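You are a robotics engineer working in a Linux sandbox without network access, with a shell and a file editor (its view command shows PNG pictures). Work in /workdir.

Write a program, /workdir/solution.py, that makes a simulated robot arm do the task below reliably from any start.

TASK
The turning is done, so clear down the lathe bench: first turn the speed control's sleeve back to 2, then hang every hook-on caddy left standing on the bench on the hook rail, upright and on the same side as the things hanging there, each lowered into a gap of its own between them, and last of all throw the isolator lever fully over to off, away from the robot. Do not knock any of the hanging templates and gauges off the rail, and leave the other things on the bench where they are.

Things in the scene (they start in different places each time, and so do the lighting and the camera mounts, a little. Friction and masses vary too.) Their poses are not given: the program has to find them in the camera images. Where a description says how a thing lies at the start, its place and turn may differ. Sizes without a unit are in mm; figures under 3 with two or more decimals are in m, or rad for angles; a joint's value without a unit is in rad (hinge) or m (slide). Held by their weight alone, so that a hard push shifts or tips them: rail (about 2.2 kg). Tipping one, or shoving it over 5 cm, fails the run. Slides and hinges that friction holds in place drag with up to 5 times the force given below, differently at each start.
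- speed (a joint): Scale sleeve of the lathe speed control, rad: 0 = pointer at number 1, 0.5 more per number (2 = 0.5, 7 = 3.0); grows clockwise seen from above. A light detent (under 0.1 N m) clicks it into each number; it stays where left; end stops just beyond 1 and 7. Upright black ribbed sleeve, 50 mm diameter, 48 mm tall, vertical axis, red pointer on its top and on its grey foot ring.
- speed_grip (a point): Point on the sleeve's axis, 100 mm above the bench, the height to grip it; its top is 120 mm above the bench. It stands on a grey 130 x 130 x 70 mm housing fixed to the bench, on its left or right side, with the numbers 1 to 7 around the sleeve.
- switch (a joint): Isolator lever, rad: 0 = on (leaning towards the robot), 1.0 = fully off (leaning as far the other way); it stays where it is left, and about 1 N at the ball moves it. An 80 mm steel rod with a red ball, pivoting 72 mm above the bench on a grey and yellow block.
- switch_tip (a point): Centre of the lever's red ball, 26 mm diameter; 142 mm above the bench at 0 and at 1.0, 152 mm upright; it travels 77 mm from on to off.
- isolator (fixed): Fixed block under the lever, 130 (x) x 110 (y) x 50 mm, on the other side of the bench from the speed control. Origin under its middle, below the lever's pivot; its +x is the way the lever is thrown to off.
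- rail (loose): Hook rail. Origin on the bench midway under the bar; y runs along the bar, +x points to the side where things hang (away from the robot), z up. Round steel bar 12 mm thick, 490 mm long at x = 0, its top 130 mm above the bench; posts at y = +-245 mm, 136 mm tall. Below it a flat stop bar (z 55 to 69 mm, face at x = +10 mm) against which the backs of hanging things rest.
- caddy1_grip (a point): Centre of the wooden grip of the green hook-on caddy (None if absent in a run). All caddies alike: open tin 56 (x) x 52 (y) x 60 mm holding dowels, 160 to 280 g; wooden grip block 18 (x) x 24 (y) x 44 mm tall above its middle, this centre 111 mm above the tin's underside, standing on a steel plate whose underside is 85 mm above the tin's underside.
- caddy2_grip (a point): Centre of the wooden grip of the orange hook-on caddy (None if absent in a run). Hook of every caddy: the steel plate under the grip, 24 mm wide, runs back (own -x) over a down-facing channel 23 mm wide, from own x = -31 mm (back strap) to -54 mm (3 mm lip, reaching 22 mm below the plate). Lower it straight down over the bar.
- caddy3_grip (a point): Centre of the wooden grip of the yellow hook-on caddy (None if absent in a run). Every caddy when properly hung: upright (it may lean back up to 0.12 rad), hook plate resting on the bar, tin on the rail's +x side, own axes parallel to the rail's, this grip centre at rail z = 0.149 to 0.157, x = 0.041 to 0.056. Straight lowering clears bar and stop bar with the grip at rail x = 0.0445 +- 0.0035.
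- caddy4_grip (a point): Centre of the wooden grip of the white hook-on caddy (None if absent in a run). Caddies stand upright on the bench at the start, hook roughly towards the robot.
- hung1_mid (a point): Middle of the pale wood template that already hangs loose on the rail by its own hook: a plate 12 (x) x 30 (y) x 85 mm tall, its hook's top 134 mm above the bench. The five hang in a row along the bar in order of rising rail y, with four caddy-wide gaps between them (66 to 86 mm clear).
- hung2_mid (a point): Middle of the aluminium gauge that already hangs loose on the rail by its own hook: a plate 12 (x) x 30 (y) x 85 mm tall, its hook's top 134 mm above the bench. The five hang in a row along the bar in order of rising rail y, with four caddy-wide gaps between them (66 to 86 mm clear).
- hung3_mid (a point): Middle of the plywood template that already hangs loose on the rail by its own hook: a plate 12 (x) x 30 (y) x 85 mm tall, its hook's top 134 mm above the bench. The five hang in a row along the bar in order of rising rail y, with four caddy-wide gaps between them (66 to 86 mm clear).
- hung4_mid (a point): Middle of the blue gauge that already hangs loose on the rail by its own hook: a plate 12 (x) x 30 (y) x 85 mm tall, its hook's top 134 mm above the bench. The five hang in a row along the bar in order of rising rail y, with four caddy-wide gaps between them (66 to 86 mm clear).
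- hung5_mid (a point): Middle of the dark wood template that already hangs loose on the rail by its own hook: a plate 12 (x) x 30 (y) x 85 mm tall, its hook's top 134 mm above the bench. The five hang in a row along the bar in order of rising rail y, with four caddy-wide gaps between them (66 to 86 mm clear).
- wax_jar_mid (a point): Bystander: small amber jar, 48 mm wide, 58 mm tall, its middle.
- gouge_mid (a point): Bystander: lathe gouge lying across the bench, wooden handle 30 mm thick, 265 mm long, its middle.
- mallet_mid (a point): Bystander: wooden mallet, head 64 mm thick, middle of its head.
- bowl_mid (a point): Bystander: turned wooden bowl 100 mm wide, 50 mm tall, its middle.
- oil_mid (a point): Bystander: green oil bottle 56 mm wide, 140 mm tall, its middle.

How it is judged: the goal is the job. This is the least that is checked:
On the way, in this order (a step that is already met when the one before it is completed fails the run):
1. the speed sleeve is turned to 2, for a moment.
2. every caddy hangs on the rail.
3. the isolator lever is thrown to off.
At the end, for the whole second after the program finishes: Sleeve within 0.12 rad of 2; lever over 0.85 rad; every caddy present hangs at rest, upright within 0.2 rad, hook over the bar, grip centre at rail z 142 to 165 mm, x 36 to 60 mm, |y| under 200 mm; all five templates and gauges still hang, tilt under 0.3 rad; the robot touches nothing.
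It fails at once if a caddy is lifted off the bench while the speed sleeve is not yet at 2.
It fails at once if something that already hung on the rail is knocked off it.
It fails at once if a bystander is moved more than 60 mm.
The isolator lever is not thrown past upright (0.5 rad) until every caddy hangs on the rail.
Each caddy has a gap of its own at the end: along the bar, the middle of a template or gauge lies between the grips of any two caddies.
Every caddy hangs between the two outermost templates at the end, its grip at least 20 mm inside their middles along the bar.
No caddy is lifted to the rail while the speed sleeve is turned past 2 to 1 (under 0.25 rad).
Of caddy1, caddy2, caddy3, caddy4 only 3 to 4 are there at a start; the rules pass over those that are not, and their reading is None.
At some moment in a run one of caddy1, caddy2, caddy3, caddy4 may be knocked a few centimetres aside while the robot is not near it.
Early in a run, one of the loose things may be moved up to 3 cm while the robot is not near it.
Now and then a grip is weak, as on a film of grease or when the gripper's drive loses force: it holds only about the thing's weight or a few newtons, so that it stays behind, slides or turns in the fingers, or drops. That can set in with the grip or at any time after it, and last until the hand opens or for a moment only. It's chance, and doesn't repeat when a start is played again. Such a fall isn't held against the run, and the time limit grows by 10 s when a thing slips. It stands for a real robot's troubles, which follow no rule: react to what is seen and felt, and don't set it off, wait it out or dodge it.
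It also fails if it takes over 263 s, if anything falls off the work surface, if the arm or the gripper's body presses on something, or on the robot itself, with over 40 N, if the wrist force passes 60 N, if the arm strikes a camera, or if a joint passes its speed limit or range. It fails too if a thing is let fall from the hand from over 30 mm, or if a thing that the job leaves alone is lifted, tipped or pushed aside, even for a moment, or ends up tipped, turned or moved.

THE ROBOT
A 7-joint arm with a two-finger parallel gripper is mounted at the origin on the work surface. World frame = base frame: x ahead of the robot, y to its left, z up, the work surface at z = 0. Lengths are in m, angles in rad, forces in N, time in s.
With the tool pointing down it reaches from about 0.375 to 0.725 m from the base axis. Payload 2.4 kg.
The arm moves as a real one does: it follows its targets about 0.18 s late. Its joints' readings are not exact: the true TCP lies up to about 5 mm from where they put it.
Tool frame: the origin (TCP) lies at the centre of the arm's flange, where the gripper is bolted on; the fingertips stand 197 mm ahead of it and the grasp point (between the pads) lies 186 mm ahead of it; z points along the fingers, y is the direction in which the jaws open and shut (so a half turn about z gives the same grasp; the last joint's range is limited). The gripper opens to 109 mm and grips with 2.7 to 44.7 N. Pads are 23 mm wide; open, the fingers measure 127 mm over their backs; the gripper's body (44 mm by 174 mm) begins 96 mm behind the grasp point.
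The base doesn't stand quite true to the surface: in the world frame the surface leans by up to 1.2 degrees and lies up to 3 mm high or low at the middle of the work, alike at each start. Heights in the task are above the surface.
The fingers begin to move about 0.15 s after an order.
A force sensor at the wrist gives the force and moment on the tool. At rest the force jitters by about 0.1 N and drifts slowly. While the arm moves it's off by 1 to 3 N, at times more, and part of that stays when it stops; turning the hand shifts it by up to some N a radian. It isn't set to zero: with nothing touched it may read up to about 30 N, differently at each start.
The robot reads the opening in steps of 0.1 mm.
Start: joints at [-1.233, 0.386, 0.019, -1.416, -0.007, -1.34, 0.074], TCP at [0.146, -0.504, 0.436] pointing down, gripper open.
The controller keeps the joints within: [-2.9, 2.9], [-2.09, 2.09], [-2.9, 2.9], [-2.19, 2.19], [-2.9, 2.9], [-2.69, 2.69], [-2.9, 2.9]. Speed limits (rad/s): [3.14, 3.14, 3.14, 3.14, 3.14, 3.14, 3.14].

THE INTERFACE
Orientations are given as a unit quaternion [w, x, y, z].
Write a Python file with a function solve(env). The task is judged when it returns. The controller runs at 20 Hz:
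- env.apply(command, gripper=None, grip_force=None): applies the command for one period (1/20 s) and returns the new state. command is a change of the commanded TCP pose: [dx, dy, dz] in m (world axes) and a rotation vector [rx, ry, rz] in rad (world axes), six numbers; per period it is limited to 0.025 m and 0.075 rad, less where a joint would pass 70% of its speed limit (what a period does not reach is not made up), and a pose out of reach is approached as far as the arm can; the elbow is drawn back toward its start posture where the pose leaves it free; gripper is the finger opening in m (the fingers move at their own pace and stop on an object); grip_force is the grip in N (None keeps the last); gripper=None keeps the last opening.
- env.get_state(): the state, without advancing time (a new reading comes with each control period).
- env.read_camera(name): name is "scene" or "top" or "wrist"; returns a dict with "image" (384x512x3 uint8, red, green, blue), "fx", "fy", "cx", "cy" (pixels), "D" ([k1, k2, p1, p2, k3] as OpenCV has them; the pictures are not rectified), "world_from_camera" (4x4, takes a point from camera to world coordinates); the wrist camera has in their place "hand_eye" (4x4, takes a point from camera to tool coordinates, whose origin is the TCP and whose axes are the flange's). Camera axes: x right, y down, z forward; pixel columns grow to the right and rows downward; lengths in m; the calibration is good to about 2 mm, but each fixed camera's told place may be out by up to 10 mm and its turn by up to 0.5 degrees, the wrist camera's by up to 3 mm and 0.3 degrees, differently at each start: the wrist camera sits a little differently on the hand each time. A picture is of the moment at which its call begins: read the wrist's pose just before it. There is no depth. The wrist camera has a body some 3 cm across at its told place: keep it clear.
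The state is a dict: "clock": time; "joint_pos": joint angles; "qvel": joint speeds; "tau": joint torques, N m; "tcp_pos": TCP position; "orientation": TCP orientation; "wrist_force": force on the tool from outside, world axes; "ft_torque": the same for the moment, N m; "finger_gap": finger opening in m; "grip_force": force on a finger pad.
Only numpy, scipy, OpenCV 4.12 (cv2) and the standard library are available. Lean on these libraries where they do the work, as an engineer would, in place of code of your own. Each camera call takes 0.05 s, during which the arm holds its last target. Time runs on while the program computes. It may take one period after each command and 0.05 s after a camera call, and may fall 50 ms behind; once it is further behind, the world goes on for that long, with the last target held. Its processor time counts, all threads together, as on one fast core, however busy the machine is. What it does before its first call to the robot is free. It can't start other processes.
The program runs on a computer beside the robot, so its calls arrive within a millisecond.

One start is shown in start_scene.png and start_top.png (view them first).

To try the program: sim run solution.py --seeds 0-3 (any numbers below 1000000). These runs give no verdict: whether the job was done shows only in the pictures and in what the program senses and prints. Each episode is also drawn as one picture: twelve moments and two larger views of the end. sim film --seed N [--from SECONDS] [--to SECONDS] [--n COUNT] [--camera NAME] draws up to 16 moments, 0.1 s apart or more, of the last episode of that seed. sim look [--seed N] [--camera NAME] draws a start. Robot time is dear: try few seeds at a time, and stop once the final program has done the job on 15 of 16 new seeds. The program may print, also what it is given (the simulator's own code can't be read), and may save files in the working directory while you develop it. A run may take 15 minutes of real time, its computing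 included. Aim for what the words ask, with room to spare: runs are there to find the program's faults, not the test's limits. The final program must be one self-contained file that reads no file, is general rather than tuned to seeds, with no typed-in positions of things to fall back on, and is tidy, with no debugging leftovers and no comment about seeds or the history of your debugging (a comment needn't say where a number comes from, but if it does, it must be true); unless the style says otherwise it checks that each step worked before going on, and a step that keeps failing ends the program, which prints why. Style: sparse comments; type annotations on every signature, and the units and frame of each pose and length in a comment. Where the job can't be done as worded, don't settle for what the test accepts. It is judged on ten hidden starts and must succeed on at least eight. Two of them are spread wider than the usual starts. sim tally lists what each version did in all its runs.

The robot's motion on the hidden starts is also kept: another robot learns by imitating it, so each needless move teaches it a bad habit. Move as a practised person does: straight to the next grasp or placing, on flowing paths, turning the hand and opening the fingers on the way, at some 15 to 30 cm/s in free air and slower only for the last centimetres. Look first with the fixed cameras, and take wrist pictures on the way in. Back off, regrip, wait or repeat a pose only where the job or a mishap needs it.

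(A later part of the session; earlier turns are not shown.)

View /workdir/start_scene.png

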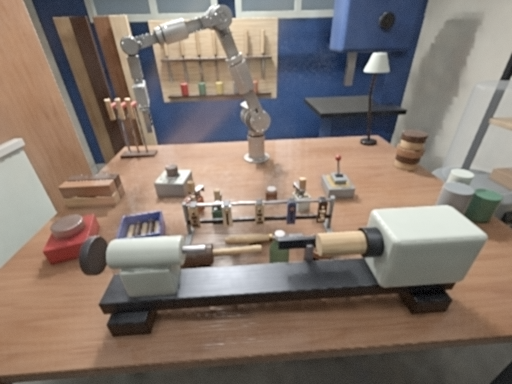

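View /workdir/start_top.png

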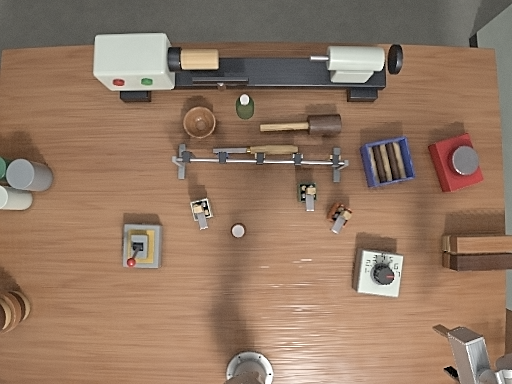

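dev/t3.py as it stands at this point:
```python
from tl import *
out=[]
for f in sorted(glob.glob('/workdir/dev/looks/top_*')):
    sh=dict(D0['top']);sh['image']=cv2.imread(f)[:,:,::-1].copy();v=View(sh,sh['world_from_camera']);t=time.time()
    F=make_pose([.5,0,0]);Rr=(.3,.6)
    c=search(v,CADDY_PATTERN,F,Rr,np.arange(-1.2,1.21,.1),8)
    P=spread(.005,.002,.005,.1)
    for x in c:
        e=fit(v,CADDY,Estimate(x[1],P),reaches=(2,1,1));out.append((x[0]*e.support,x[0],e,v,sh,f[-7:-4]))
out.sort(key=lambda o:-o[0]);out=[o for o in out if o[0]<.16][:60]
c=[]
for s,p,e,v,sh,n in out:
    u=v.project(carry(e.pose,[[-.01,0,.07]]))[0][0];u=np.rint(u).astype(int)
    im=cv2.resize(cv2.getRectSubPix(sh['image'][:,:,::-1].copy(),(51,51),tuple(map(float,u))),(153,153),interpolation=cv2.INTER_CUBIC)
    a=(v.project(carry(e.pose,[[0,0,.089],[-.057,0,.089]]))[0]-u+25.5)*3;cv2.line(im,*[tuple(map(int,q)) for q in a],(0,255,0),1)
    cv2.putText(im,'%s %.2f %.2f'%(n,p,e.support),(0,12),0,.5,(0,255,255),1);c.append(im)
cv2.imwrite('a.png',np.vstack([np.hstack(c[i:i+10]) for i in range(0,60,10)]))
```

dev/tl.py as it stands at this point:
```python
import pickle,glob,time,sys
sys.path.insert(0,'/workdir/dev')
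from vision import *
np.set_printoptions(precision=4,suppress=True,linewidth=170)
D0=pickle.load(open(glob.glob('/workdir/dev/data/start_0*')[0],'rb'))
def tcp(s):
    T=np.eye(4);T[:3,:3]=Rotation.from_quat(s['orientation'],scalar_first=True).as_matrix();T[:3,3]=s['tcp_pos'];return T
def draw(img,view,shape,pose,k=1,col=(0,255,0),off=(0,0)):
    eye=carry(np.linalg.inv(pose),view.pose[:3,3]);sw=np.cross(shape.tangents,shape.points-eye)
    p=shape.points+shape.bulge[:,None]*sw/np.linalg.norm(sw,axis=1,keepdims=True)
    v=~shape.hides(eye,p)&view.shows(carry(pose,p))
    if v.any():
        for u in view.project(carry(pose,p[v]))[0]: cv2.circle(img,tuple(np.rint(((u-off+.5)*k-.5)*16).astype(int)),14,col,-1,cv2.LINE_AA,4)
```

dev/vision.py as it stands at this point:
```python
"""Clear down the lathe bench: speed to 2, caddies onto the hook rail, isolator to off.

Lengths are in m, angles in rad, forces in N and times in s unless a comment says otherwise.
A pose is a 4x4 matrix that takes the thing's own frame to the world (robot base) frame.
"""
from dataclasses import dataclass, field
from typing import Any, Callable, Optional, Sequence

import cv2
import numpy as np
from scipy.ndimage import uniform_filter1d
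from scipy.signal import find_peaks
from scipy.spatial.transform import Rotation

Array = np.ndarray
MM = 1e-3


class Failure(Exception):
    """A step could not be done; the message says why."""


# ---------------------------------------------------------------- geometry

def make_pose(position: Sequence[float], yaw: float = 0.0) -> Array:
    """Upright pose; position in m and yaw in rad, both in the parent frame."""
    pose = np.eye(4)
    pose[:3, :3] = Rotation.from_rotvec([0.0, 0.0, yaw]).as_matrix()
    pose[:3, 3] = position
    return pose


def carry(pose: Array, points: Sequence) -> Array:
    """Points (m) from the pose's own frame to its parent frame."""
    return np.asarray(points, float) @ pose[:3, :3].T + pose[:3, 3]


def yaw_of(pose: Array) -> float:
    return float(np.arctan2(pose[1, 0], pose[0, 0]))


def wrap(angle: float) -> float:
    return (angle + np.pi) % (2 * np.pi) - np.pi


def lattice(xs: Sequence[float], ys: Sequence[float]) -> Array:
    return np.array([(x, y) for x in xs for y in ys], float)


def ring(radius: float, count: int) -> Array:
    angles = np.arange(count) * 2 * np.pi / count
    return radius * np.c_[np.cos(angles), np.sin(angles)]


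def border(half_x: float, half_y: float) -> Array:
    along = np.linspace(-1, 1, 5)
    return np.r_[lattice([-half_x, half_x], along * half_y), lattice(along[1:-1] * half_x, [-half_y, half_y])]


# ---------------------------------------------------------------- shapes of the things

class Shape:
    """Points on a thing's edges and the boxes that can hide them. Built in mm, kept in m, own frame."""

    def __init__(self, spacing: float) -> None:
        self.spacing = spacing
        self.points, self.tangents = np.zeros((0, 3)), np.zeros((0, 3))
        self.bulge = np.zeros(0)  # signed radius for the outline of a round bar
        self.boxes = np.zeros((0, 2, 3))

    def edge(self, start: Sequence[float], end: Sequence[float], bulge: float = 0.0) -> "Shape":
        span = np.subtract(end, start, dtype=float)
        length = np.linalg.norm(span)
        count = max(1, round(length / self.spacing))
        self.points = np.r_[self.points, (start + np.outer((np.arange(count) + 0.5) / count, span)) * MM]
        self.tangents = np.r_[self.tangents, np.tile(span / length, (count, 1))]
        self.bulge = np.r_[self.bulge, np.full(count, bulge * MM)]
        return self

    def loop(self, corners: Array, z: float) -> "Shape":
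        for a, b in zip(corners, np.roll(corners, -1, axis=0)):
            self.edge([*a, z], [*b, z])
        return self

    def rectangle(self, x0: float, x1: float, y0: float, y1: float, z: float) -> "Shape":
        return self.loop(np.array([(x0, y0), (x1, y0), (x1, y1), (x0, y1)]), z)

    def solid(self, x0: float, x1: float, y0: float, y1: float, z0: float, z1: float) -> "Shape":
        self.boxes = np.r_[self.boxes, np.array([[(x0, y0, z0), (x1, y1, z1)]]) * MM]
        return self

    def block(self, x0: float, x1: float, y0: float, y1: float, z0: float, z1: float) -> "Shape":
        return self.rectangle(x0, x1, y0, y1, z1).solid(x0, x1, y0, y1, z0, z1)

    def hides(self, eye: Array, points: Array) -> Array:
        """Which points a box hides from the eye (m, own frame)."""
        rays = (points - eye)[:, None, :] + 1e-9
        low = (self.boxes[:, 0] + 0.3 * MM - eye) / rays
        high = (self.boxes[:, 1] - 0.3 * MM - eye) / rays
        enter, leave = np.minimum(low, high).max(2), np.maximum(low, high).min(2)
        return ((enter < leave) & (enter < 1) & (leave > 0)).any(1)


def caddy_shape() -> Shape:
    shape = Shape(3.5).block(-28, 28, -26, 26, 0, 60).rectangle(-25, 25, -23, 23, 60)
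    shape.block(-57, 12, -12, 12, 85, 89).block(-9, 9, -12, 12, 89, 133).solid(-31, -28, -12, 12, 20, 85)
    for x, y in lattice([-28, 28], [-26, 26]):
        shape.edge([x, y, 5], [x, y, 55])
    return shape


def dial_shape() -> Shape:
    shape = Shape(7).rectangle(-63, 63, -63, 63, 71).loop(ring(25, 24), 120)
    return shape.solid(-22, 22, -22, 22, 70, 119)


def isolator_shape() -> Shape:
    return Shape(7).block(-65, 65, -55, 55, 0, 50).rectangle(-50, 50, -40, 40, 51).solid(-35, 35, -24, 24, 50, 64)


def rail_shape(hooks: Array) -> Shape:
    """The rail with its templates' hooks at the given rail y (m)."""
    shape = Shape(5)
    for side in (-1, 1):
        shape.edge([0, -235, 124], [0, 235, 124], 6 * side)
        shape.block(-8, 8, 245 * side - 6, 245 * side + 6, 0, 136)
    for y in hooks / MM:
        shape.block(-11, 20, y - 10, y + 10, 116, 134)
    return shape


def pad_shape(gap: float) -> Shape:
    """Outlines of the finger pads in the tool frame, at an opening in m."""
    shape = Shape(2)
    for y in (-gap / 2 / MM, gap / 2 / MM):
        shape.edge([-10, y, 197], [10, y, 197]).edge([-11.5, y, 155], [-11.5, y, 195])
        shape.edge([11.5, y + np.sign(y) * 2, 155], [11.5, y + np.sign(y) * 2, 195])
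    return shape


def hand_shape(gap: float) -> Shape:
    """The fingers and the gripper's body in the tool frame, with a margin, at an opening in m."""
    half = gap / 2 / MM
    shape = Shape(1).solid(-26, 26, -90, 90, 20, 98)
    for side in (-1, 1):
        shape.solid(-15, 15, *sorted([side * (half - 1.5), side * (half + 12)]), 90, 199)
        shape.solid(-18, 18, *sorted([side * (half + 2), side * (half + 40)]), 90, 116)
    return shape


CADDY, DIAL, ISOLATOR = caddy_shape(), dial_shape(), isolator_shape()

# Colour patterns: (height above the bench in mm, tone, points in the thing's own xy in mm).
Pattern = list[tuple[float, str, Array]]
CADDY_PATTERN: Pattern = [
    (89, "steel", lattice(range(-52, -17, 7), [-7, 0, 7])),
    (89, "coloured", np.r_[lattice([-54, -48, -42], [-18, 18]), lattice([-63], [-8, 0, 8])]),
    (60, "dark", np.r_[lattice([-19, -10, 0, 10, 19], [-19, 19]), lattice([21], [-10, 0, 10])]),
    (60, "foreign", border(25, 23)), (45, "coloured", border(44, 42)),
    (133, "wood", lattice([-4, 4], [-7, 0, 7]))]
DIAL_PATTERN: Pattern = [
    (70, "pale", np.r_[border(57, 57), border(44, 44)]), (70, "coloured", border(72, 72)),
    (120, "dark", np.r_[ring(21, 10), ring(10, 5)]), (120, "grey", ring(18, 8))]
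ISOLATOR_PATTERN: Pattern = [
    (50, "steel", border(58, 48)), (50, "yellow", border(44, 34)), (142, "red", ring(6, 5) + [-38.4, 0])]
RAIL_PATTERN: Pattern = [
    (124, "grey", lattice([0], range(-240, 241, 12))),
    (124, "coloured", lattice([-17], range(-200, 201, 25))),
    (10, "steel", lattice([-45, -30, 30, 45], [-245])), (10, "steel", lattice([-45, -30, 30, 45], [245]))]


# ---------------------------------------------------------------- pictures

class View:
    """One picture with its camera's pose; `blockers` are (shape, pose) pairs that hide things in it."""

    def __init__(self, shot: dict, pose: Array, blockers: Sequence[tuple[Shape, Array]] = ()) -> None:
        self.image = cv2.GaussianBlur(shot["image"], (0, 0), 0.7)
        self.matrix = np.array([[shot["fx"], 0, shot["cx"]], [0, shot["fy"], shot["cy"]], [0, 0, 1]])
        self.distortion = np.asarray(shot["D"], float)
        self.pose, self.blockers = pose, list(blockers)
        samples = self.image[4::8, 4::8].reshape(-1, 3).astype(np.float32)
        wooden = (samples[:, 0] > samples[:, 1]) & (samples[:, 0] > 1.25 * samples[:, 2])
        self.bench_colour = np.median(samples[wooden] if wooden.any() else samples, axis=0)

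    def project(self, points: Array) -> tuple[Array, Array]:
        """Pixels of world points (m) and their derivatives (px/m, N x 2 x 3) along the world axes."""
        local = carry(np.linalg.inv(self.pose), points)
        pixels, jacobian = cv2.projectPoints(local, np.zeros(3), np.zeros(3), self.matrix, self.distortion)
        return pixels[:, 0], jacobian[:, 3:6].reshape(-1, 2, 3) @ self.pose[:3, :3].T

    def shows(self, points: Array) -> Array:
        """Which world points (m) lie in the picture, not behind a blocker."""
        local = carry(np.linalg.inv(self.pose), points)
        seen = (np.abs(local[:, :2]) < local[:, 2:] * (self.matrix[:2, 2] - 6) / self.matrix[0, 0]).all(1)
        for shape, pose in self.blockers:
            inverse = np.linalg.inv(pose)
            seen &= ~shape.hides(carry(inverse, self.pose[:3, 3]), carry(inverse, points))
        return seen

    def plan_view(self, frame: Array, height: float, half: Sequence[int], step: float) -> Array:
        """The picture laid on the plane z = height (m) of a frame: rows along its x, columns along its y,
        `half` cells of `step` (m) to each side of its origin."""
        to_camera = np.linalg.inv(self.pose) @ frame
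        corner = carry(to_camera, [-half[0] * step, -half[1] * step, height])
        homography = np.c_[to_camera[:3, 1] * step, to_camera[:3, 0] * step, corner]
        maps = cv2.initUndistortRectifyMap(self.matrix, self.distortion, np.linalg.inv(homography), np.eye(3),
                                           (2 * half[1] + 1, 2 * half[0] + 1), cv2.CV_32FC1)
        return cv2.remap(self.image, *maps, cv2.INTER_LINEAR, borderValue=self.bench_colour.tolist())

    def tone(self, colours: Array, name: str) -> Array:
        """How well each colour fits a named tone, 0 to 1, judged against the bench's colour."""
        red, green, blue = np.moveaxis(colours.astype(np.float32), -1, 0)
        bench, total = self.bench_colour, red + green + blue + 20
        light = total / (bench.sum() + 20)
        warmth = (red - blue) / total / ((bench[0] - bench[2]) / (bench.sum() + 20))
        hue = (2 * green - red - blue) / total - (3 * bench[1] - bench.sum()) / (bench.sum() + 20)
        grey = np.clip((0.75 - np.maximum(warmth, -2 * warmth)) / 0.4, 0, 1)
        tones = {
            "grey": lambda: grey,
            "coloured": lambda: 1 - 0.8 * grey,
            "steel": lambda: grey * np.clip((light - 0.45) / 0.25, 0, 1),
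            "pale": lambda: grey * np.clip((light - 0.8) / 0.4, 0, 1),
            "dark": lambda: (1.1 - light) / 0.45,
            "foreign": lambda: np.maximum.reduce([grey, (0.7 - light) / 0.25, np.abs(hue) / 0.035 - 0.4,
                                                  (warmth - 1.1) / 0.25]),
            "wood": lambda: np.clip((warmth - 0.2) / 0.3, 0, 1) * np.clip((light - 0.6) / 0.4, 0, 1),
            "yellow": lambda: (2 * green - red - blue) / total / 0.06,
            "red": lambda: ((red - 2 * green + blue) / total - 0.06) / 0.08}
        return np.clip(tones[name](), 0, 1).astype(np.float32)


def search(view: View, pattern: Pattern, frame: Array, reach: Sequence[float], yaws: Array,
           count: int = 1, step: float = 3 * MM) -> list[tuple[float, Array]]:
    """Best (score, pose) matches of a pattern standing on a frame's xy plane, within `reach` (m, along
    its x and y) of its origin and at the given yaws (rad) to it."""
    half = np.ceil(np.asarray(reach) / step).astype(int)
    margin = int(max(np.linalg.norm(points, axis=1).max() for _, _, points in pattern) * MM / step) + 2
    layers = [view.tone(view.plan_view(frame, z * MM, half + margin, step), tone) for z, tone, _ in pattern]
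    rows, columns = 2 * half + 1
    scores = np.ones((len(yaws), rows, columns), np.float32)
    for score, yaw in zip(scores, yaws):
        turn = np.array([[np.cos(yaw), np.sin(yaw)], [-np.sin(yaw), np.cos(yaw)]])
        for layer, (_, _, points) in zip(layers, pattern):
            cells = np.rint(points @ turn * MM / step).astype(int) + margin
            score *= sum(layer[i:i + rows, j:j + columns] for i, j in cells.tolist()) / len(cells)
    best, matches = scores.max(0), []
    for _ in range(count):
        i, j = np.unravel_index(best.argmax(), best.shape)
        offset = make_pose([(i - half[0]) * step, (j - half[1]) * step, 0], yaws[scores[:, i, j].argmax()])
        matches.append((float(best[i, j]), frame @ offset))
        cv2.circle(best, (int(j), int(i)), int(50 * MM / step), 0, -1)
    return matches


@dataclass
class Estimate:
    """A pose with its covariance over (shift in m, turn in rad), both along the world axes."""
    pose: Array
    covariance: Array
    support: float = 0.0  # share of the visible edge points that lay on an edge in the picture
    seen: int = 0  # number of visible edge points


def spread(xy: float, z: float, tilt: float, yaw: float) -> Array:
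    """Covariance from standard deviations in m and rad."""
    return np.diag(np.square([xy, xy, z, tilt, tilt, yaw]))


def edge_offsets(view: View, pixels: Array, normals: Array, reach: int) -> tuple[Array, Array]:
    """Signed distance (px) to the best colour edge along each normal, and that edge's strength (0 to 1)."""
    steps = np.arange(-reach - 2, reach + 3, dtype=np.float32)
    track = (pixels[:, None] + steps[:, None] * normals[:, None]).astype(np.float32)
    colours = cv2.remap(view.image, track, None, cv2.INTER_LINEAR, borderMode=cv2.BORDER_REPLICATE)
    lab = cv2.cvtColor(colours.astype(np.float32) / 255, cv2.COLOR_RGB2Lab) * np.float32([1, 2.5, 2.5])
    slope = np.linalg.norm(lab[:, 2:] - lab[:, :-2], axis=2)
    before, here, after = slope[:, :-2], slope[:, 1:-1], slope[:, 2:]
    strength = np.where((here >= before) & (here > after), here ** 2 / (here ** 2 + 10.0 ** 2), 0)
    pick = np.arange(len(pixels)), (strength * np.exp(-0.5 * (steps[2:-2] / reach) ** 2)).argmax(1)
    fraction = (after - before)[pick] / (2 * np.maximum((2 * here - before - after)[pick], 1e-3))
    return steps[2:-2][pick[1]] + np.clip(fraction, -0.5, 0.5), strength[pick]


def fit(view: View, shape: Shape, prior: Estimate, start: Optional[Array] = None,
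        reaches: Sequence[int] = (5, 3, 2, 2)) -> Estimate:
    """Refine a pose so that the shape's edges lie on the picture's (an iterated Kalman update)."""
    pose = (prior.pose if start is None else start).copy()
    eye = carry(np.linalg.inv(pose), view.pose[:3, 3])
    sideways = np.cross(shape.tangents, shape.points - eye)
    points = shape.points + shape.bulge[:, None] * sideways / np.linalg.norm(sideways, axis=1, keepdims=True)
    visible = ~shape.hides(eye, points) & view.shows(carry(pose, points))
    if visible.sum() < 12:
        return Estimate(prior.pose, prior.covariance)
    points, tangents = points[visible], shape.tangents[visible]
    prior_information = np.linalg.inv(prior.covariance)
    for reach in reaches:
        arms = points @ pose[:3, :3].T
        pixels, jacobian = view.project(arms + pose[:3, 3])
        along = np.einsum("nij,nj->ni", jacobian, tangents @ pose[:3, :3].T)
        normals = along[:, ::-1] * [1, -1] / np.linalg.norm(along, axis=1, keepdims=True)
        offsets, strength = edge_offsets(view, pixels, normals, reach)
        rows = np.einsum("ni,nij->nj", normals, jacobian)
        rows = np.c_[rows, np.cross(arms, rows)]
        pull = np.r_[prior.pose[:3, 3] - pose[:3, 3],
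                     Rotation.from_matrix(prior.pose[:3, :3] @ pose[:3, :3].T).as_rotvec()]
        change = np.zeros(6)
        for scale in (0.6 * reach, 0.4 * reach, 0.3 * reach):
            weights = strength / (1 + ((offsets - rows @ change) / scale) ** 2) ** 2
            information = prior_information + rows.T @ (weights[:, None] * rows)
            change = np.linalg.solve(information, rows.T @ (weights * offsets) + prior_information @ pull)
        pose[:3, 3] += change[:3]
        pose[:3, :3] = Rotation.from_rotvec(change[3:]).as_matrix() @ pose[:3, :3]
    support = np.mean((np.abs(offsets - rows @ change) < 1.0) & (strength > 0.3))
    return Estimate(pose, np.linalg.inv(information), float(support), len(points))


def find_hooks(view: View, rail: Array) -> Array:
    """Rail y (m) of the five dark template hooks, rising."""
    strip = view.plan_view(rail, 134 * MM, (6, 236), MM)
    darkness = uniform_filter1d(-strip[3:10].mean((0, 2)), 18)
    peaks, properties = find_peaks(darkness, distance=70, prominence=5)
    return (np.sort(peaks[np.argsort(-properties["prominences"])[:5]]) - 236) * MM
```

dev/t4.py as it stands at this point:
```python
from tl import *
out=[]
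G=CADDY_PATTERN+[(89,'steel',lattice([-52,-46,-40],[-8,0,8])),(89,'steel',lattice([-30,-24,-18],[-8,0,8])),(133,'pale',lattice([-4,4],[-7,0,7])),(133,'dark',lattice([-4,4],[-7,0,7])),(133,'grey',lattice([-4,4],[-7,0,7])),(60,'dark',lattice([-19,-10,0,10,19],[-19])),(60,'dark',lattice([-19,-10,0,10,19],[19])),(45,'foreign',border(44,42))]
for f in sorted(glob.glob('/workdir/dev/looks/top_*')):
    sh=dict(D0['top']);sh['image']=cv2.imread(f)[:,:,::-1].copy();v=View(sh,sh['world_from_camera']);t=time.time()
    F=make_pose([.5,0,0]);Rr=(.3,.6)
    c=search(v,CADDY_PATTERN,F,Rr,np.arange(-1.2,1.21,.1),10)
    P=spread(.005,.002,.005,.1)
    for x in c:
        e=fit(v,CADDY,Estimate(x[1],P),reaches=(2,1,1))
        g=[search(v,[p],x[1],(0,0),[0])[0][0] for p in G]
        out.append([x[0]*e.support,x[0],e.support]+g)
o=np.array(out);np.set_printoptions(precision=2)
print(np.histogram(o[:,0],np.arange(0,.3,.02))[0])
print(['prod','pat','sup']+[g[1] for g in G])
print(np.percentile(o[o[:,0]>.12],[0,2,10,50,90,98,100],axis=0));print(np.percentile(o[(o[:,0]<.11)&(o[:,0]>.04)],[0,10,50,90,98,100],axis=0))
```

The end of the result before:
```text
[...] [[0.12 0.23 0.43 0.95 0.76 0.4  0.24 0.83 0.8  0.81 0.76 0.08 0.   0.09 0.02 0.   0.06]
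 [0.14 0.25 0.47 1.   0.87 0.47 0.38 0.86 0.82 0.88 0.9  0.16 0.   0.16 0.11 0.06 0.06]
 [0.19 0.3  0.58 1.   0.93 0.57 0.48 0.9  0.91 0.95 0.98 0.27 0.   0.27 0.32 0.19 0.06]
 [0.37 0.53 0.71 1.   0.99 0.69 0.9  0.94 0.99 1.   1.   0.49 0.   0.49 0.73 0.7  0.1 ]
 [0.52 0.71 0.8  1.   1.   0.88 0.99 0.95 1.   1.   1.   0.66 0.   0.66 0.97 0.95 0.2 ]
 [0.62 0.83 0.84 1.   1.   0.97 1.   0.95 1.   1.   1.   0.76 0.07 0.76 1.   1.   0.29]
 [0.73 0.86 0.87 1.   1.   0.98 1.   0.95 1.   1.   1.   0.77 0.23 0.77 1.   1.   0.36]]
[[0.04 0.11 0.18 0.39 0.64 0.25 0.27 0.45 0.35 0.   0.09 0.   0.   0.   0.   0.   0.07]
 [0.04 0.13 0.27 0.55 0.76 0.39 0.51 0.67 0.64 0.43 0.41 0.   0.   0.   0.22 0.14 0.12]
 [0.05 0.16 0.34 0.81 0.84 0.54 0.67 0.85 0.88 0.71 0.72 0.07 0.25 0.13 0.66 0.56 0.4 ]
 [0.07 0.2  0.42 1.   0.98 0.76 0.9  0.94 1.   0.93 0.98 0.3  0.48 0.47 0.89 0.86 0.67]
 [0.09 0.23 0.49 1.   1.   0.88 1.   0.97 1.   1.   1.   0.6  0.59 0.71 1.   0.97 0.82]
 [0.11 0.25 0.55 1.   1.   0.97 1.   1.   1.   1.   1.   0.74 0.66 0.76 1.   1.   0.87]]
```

```bash
cd /workdir/dev; python3 - <<'E'
s=open('vision.py').read()
s=s.replace('''    (89, "steel", lattice(range(-52, -17, 7), [-7, 0, 7])),
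''','''    (89, "steel", lattice([-52, -46, -40], [-8, 0, 8])), (89, "steel", lattice([-31, -25, -19], [-8, 0, 8])),
    (89, "steel", lattice([-50, -40, -30, -20], [-8, 8])),
''')
s=s.replace('''(60, "foreign", border(25, 23)), (45, "coloured", border(44, 42)),''','''(45, "bench", border(44, 42)),''')
a=s.index('            "foreign"');b=s.index('            "wood"')
s=s[:a]+'''            "bench": lambda: 1 - np.maximum.reduce([grey, (0.6 - light) / 0.2, np.abs(hue) / 0.035 - 0.4]),\n'''+s[b:]
s=s.replace("np.clip((light - 0.6) / 0.4, 0, 1),\n","np.clip((light - 0.6) / 0.55, 0, 1),\n")
open('vision.py','w').write(s)
E
sed -i "s/,(45,'foreign',border(44,42))//;s/>.12\]/>.15]/;s/<.11)/<.15)/" t4.py; python3 t4.py; sed -i 's/o\[0\]<.16/o[0]<.25/' t3.py; python3 t3.py
```

View /workdir/dev/a.png

```text
[ 40 203 129  41  12   0   1   0   0   0   1   2   2   3]
['prod', 'pat', 'sup', 'steel', 'steel', 'steel', 'coloured', 'dark', 'bench', 'wood', 'steel', 'steel', 'pale', 'dark', 'grey', 'dark', 'dark']
[[0.2  0.29 0.44 0.89 0.91 0.86 0.76 0.4  0.71 0.75 0.89 0.91 0.02 0.   0.02 0.02 0.  ]
 [0.26 0.37 0.5  0.94 0.96 0.94 0.9  0.49 0.81 0.81 0.94 0.96 0.15 0.   0.15 0.13 0.06]
 [0.32 0.47 0.58 0.97 0.99 0.97 0.95 0.57 0.87 0.91 0.97 0.99 0.29 0.   0.29 0.34 0.19]
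 [0.43 0.62 0.71 1.   1.   1.   0.99 0.69 0.91 0.99 1.   1.   0.48 0.   0.48 0.74 0.7 ]
 [0.55 0.76 0.8  1.   1.   1.   1.   0.89 0.94 1.   1.   1.   0.66 0.   0.66 0.97 0.96]
 [0.64 0.84 0.84 1.   1.   1.   1.   0.96 0.94 1.   1.   1.   0.75 0.   0.75 1.   1.  ]
 [0.66 0.88 0.87 1.   1.   1.   1.   0.98 0.94 1.   1.   1.   0.81 0.07 0.81 1.   1.  ]]
[[0.04 0.11 0.18 0.55 0.52 0.65 0.46 0.21 0.38 0.29 0.55 0.52 0.   0.   0.   0.   0.  ]
 [0.04 0.13 0.27 0.74 0.81 0.79 0.68 0.32 0.68 0.51 0.74 0.81 0.   0.03 0.   0.16 0.1 ]
 [0.05 0.16 0.33 0.91 0.95 0.89 0.79 0.46 0.85 0.71 0.91 0.95 0.   0.24 0.   0.51 0.5 ]
 [0.07 0.21 0.4  0.99 1.   0.97 0.93 0.63 0.92 0.93 0.99 1.   0.13 0.48 0.23 0.83 0.83]
 [0.09 0.24 0.44 1.   1.   1.   0.97 0.75 0.94 0.99 1.   1.   0.29 0.62 0.35 0.94 0.91]
 [0.13 0.31 0.46 1.   1.   1.   1.   0.81 0.94 1.   1.   1.   0.47 0.75 0.57 1.   1.  ]]
```

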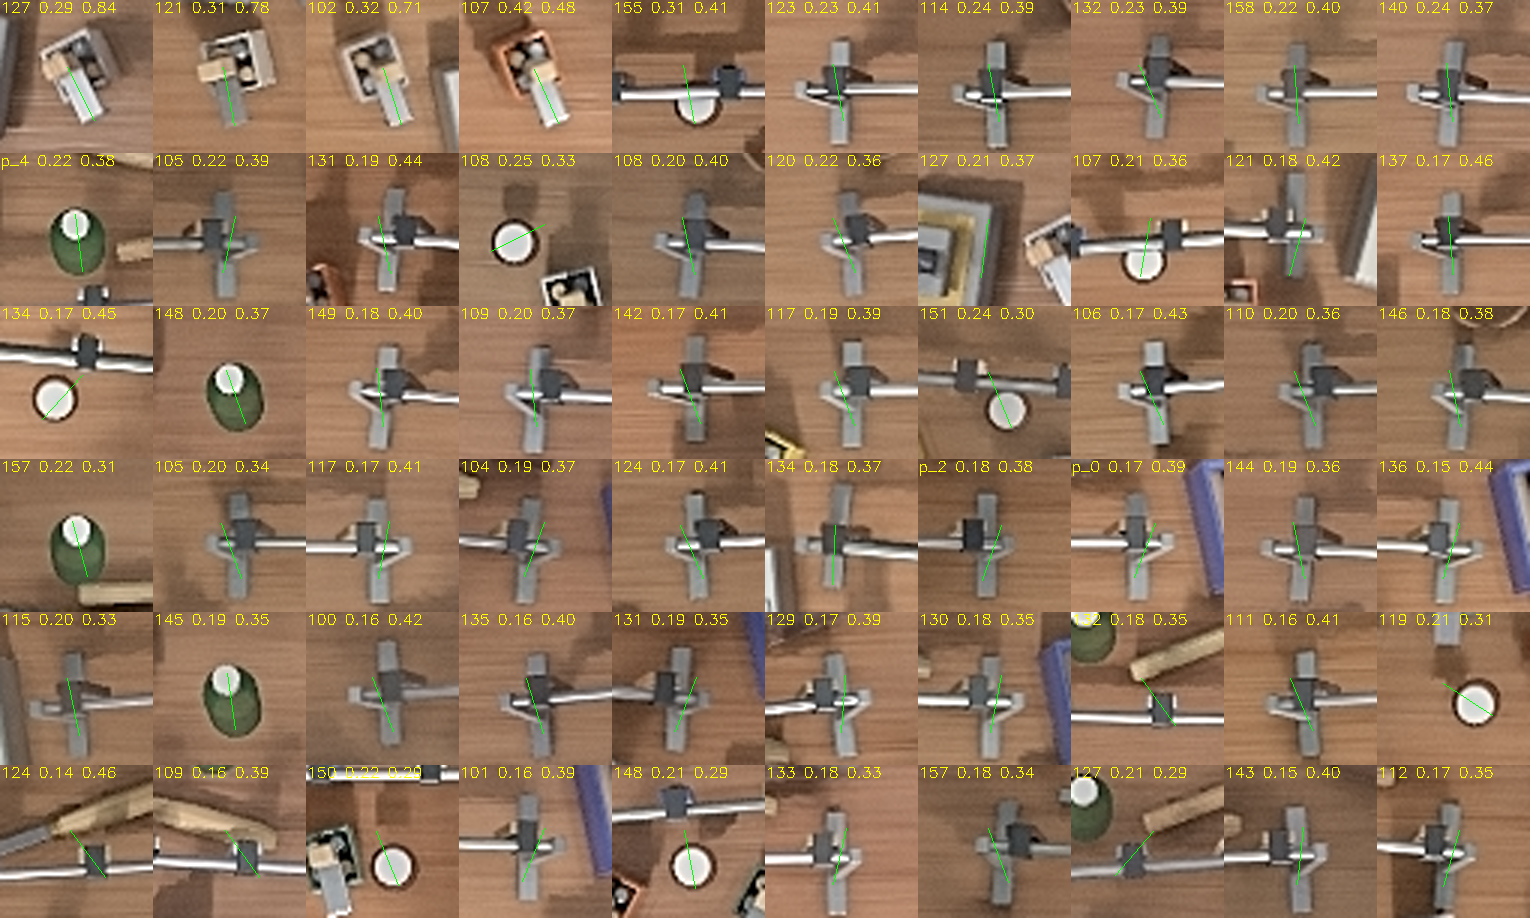

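```bash
cd /workdir/dev; cat > t5.py <<'E'
from tl import *
r=[]
for f in sorted(glob.glob('/workdir/dev/looks/wrist_*')):
    sh=dict(D0['wrist']);sh['image']=cv2.imread(f)[:,:,::-1].copy();v=View(sh,sh['hand_eye'])
    S=pad_shape(.1089);e=fit(v,S,Estimate(np.eye(4),spread(.003,.003,1e-4,1e-4)),reaches=(6,4,3,2,2))
    r.append([*e.pose[:3,3]*1000,e.support])
    if len(r)==3: im=cv2.resize(sh['image'][200:330,80:380,::-1],None,fx=5,fy=5,interpolation=cv2.INTER_CUBIC);draw(im,v,S,e.pose,5,off=(80,200));cv2.imwrite('b.png',im)
r=np.array(r);print(np.round(r,2));print(r.mean(0),r.std(0))
log,pics=pickle.load(open('data/probe1.pkl','rb'))
top=pics[0][3];v=View(top,top['world_from_camera']);F=make_pose([.5,0,0]);Rr=(.3,.6);P=spread(.005,.002,.005,.1)
things=[('dial',DIAL,search(v,DIAL_PATTERN,F,Rr,np.arange(-.75,.8,.075))[0][1],DIAL_PATTERN),('iso',ISOLATOR,search(v,ISOLATOR_PATTERN,F,Rr,np.arange(-.75,.8,.075))[0][1],ISOLATOR_PATTERN)]
rp=search(v,RAIL_PATTERN,F,(.25,.25),np.arange(-.45,.451,.015))[0][1];things.append(('rail',rail_shape(find_hooks(v,rp)),rp,RAIL_PATTERN))
things+=[('c%d'%i,CADDY,x[1],CADDY_PATTERN) for i,x in enumerate(search(v,CADDY_PATTERN,F,Rr,np.arange(-1.2,1.21,.1),4))]
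W=[(t,s,p) for t,n,s,p in pics if n=='wrist']
ims={i:cv2.resize(w[2]['image'][:,:,::-1],None,fx=2,fy=2,interpolation=cv2.INTER_CUBIC) for i,w in enumerate(W)}
def pr(p): return np.round(p[:3,3]*1000,1),np.round(Rotation.from_matrix(p[:3,:3]).as_euler('xyz'),3)
for name,S,p0,pat in things:
    p0=fit(v,S,Estimate(p0,P),reaches=(2,2,1)).pose;print(name,*pr(p0))
    for i,(t,s,p) in enumerate(W):
        T=tcp(s);t0=time.time();w=View(p,T@p['hand_eye'],[(hand_shape(s['finger_gap']),T)])
        if w.shows(carry(p0,S.points)).mean()<(.35 if name=='rail' else .75):continue
        sc,st=search(w,pat,p0,(.04,.04),np.arange(-.3,.31,.1) if name!='rail' else np.array([-.015,0,.015]))[0]
        t1=time.time();e=fit(w,S,Estimate(p0,spread(.02,.008,.015,.1)),st,reaches=(5,4,3,2,2));t2=time.time()
        print('   %-10s %.2f %.2f %3d'%(t,sc,e.support,e.seen),*pr(e.pose),np.round(np.sqrt(np.diag(e.covariance))*1000,1),'%.0f %.0f ms'%((t1-t0)*1e3,(t2-t1)*1e3))
        draw(ims[i],w,S,e.pose,2)
k=[i for i,w in enumerate(W) if w[0] in('dial15','y16','rail27b','iso19')]
cv2.imwrite('a.png',np.vstack([np.hstack([ims[k[0]],ims[k[1]]]),np.hstack([ims[k[2]],ims[k[3]]])]))
E
python3 t5.py
```

View /workdir/dev/a.png

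View /workdir/dev/b.png

```text
[[-0.62 -1.72 -1.73  0.97]
 [-0.3  -1.04 -2.61  0.88]
 [ 2.09 -1.65  0.93  0.86]
 [ 0.01 -0.11 -1.39  0.93]
 [-0.26 -2.05 -2.09  0.9 ]
 [ 1.15  1.5  -1.95  0.99]
 [ 1.49 -1.16 -2.58  0.79]
 [ 1.09 -0.57 -0.99  0.86]
 [-0.78 -1.78  0.17  0.96]
 [ 1.98  1.49 -1.46  0.97]
 [-0.62 -1.24 -2.73  0.99]
 [ 0.14 -0.73 -1.99  0.97]
 [ 1.56  0.41 -2.42  0.95]
 [ 3.7  -1.02 -1.43  0.9 ]
 [-0.4  -1.02 -0.59  0.81]
 [ 2.45 -1.64  1.42  0.82]
 [ 3.63 -2.97 -0.64  0.91]
 [ 2.32 -1.29  1.2   0.88]
 [ 1.53 -2.54 -0.39  0.85]
 [-2.15 -0.58 -2.78  0.98]
 [ 1.47 -2.81 -0.49  0.99]
 [ 2.84  0.47 -2.79  0.83]
 [ 0.02 -0.88  0.32  0.99]
 [ 0.43 -1.55 -2.6   1.  ]
 [-1.18 -0.94 -0.43  1.  ]
 [ 1.42 -0.34 -2.13  0.88]
 [ 0.09 -2.19 -1.66  0.96]
 [-0.08 -2.21 -0.54  1.  ]
 [ 3.48  0.05 -1.79  0.92]
 [-0.1  -2.7  -0.57  0.82]]
[ 0.8805 -1.0942 -1.2245  0.9187] [1.4727 1.1255 1.1995 0.0656]
dial [ 444.  -407.7    0.3] [-0.     0.    -0.071]
   dial22_mv  0.78 0.90  92 [ 437.2 -409.1    3.8] [-0.001  0.011 -0.061] [0.7 0.7 1.  6.9 7.8 4.9] 5 3 ms
   dial22_mv  0.82 0.72  96 [ 441.6 -409.6    5. ] [-0.011  0.006 -0.061] [0.8 0.8 1.3 8.5 8.1 6.3] 3 3 ms
   dial22     0.80 0.73  96 [ 442.1 -409.9    5.7] [-0.012  0.006 -0.058] [0.8 0.8 1.4 8.  7.5 6.3] 4 3 ms
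   dial15     0.68 0.85  88 [ 436.5 -405.3   -5.9] [-0.001  0.005 -0.063] [0.5 0.5 0.6 6.5 6.3 4.1] 3 3 ms
   w24_mv     0.67 0.95  78 [ 436.3 -406.3   -5.8] [-0.003 -0.002 -0.063] [0.6 0.5 0.6 7.9 6.5 3.9] 4 3 ms
iso [661.3 300.1   0.2] [ 0.     0.    -0.111]
   g22        0.96 0.90 120 [650.8 297.5 -11.4] [ 0.002  0.005 -0.101] [ 0.8  0.6  1.3 13.4 10.7  5.4] 3 4 ms
   iso24      0.84 0.83 116 [650.5 298.6  -8.3] [ 0.005  0.001 -0.097] [ 0.7  0.8  1.4 12.9 14.2  6.9] 3 3 ms
   iso19      0.88 0.93 120 [650.6 300.1  -9.7] [ 0.     0.001 -0.103] [ 0.6  0.6  0.9 13.6 13.   4.5] 3 4 ms
rail [629.8 -54.3   0.1] [ 0.    -0.    -0.003]
   w24_mv     0.00 0.37 138 [591.1 -95.8   1.5] [ 0.002 -0.002  0.002] [ 2.   1.6  1.9 13.5 14.9  5.5] 8 4 ms
   w24_mv     0.31 0.59 135 [626.6 -57.3  -5.5] [ 0.002 -0.001  0.003] [ 2.1  1.3  1.7 11.2 14.8  6.9] 6 4 ms
   w24        0.32 0.42 135 [629.1 -57.7  -4.6] [-0.     0.     0.022] [ 2.1  1.4  1.8 11.3 14.3  7.2] 5 3 ms
   y22        0.58 0.62 121 [623.  -56.9  -7.2] [ 0.003 -0.001 -0.003] [ 1.8  1.3  1.5 11.1 14.3  3.2] 5 3 ms
   y16        0.12 0.35  91 [612.9 -29.9  -1.7] [-0.001 -0.001 -0.034] [ 2.1  2.3  4.1 14.6 14.9  5.1] 5 3 ms
   rail27a    0.00 0.01 115 [591.4 -94.9   1.4] [ 0.003 -0.003 -0.076] [ 2.9  2.6  6.6 14.9 14.9  9.3] 5 3 ms
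   rail27b_mv 0.00 0.02 118 [586.9 -94.8   2. ] [ 0.003 -0.003 -0.038] [ 3.   2.5  6.5 14.8 14.9  8.2] 5 3 ms
   rail27b_mv 0.11 0.34 119 [626.1 -93.6  -2.4] [ 0.002 -0.002 -0.001] [ 2.4  2.5  4.4 14.5 14.1  5.1] 5 4 ms
   rail27b_mv 0.49 0.43 115 [626.9 -47.1   6.7] [ 0.001 -0.001 -0.009] [ 2.   1.8  1.4 12.7 14.5  5.9] 5 4 ms
   rail27b    0.36 0.71 105 [620.3 -56.8  -3.8] [-0.001  0.    -0.007] [ 2.   2.   2.9 14.2 14.8  5. ] 5 3 ms
c0 [555.8  33.2   0.1] [ 0.     0.    -0.127]
   w24_mv     0.46 0.76 176 [548.5  29.2  -2.7] [-0.007 -0.007 -0.128] [0.7 0.5 1.7 6.3 7.1 7.1] 5 6 ms
   w24        0.45 0.77 176 [549.   29.4  -3.4] [-0.003 -0.008 -0.132] [0.7 0.5 1.8 6.1 7.  7.1] 6 6 ms
   w16        0.38 0.81 170 [549.4  29.2  -4.6] [-0.008 -0.008 -0.133] [0.7 0.4 1.1 5.  6.6 5.9] 5 4 ms
   y22        0.60 0.88 190 [546.8  29.7  -2.6] [-0.005  0.003 -0.14 ] [0.5 0.6 1.5 7.  7.7 7. ] 4 4 ms
   y16        0.53 0.86 186 [546.7  29.5  -3. ] [-0.006  0.011 -0.142] [0.4 0.6 1.1 7.1 4.2 6.2] 4 4 ms
   rail27b_mv 0.17 0.82 194 [547.6  30.1  -2.5] [ 0.002 -0.003 -0.136] [1.  0.5 1.7 8.  8.5 7.2] 5 5 ms
   rail27b_mv 0.42 0.75 171 [546.5  29.   -4.5] [-0.005 -0.005 -0.134] [1.2 0.9 2.1 8.1 7.8 9.3] 6 6 ms
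   rail27b    0.40 0.73 157 [546.1  28.7  -5. ] [-0.006 -0.002 -0.135] [ 1.4  1.   2.5  8.4  8.5 10.3] 6 6 ms
   iso19      0.33 0.83 172 [546.8  33.1  -2.7] [-0.006  0.001 -0.139] [ 1.1  1.7  1.7  8.7  8.9 10. ] 6 6 ms
c1 [501.6 116.6   0. ] [ 0.   -0.    0.14]
   w24_mv     0.58 0.76 164 [494.6 114.   -4.3] [ 0.003 -0.011  0.136] [0.5 0.7 1.8 6.4 6.1 8.2] 6 6 ms
   w24        0.57 0.75 169 [494.8 114.   -4.5] [ 0.002 -0.012  0.133] [0.6 0.7 1.8 6.7 6.4 8. ] 6 6 ms
   y22        0.51 0.83 187 [492.6 113.3  -3.8] [-0.002 -0.006  0.133] [0.6 0.4 1.3 5.8 6.3 6.2] 6 6 ms
   y16        0.35 0.86 192 [492.9 113.2  -3.4] [-0.001 -0.006  0.13 ] [0.5 0.4 0.9 5.6 5.2 5.2] 6 6 ms
   rail27b_mv 0.24 0.81 195 [491.3 114.4  -4.3] [0.007 0.01  0.13 ] [1.2 0.6 1.6 6.8 9.6 6.8] 6 6 ms
   rail27b_mv 0.12 0.69 204 [492.5 112.9  -2.7] [-0.01 -0.    0.14] [1.1 0.6 1.7 7.  7.3 7.5] 6 6 ms
   rail27b    0.21 0.80 206 [492.8 113.6  -2. ] [-0.002  0.     0.137] [1.1 0.6 1.7 6.3 7.4 7.1] 5 7 ms
   rail18     0.09 0.87 187 [492.9 112.9  -3.3] [-0.009 -0.004  0.142] [0.8 0.5 1.4 5.5 7.7 6.5] 7 6 ms
c2 [473.9 -82.7   0.1] [-0.    -0.001  0.599]
   w24_mv     0.47 0.91 167 [464.7 -83.9   0.2] [0.007 0.002 0.634] [0.5 0.9 1.1 7.2 6.5 7.3] 6 6 ms
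   w24_mv     0.76 0.89 195 [464.  -86.   -1.6] [-0.002  0.017  0.635] [0.4 0.4 1.3 5.7 5.3 5.9] 6 6 ms
   w24_mv     0.65 0.87 199 [464.9 -85.5  -0.2] [-0.     0.011  0.629] [0.4 0.6 1.6 8.1 5.6 6.2] 6 6 ms
   w24        0.62 0.87 199 [464.8 -85.6  -0.3] [0.001 0.012 0.631] [0.4 0.6 1.6 8.  5.6 6.3] 6 6 ms
   w16        0.59 0.89 188 [464.8 -85.9  -0.7] [-0.001  0.016  0.628] [0.3 0.5 1.  6.3 4.5 5.2] 6 6 ms
   rail27a    0.54 0.78 194 [465.1 -85.1  -1. ] [ 0.002 -0.003  0.629] [1.1 0.5 1.6 5.6 6.9 7.1] 6 6 ms
   rail27b_mv 0.50 0.75 194 [464.9 -85.   -0.9] [ 0.005 -0.001  0.627] [1.2 0.4 1.7 5.9 7.2 7.2] 6 6 ms
   rail27b_mv 0.12 0.79 202 [465.1 -84.7  -0.2] [ 0.005 -0.001  0.621] [1.4 0.7 1.8 6.1 6.9 7.7] 5 6 ms
c3 [499.6 255.    0.2] [-0.     0.    -0.211]
   rail27b_mv 0.22 0.76 206 [490.  252.4  -2.7] [ 0.007  0.001 -0.223] [1.1 0.5 1.6 5.  6.5 6.6] 6 6 ms
   rail27b    0.19 0.67 206 [490.2 252.1  -2.3] [ 0.002  0.    -0.218] [1.1 0.6 1.6 8.  7.4 8.2] 6 6 ms
   g22        0.65 0.72 189 [489.4 252.   -3.7] [-0.    -0.005 -0.218] [0.6 0.7 1.9 8.4 8.6 7.9] 6 6 ms
   iso24      0.45 0.72 194 [488.4 251.5  -5.1] [-0.001 -0.002 -0.226] [0.9 0.8 1.8 7.6 7.2 9.6] 6 6 ms
```

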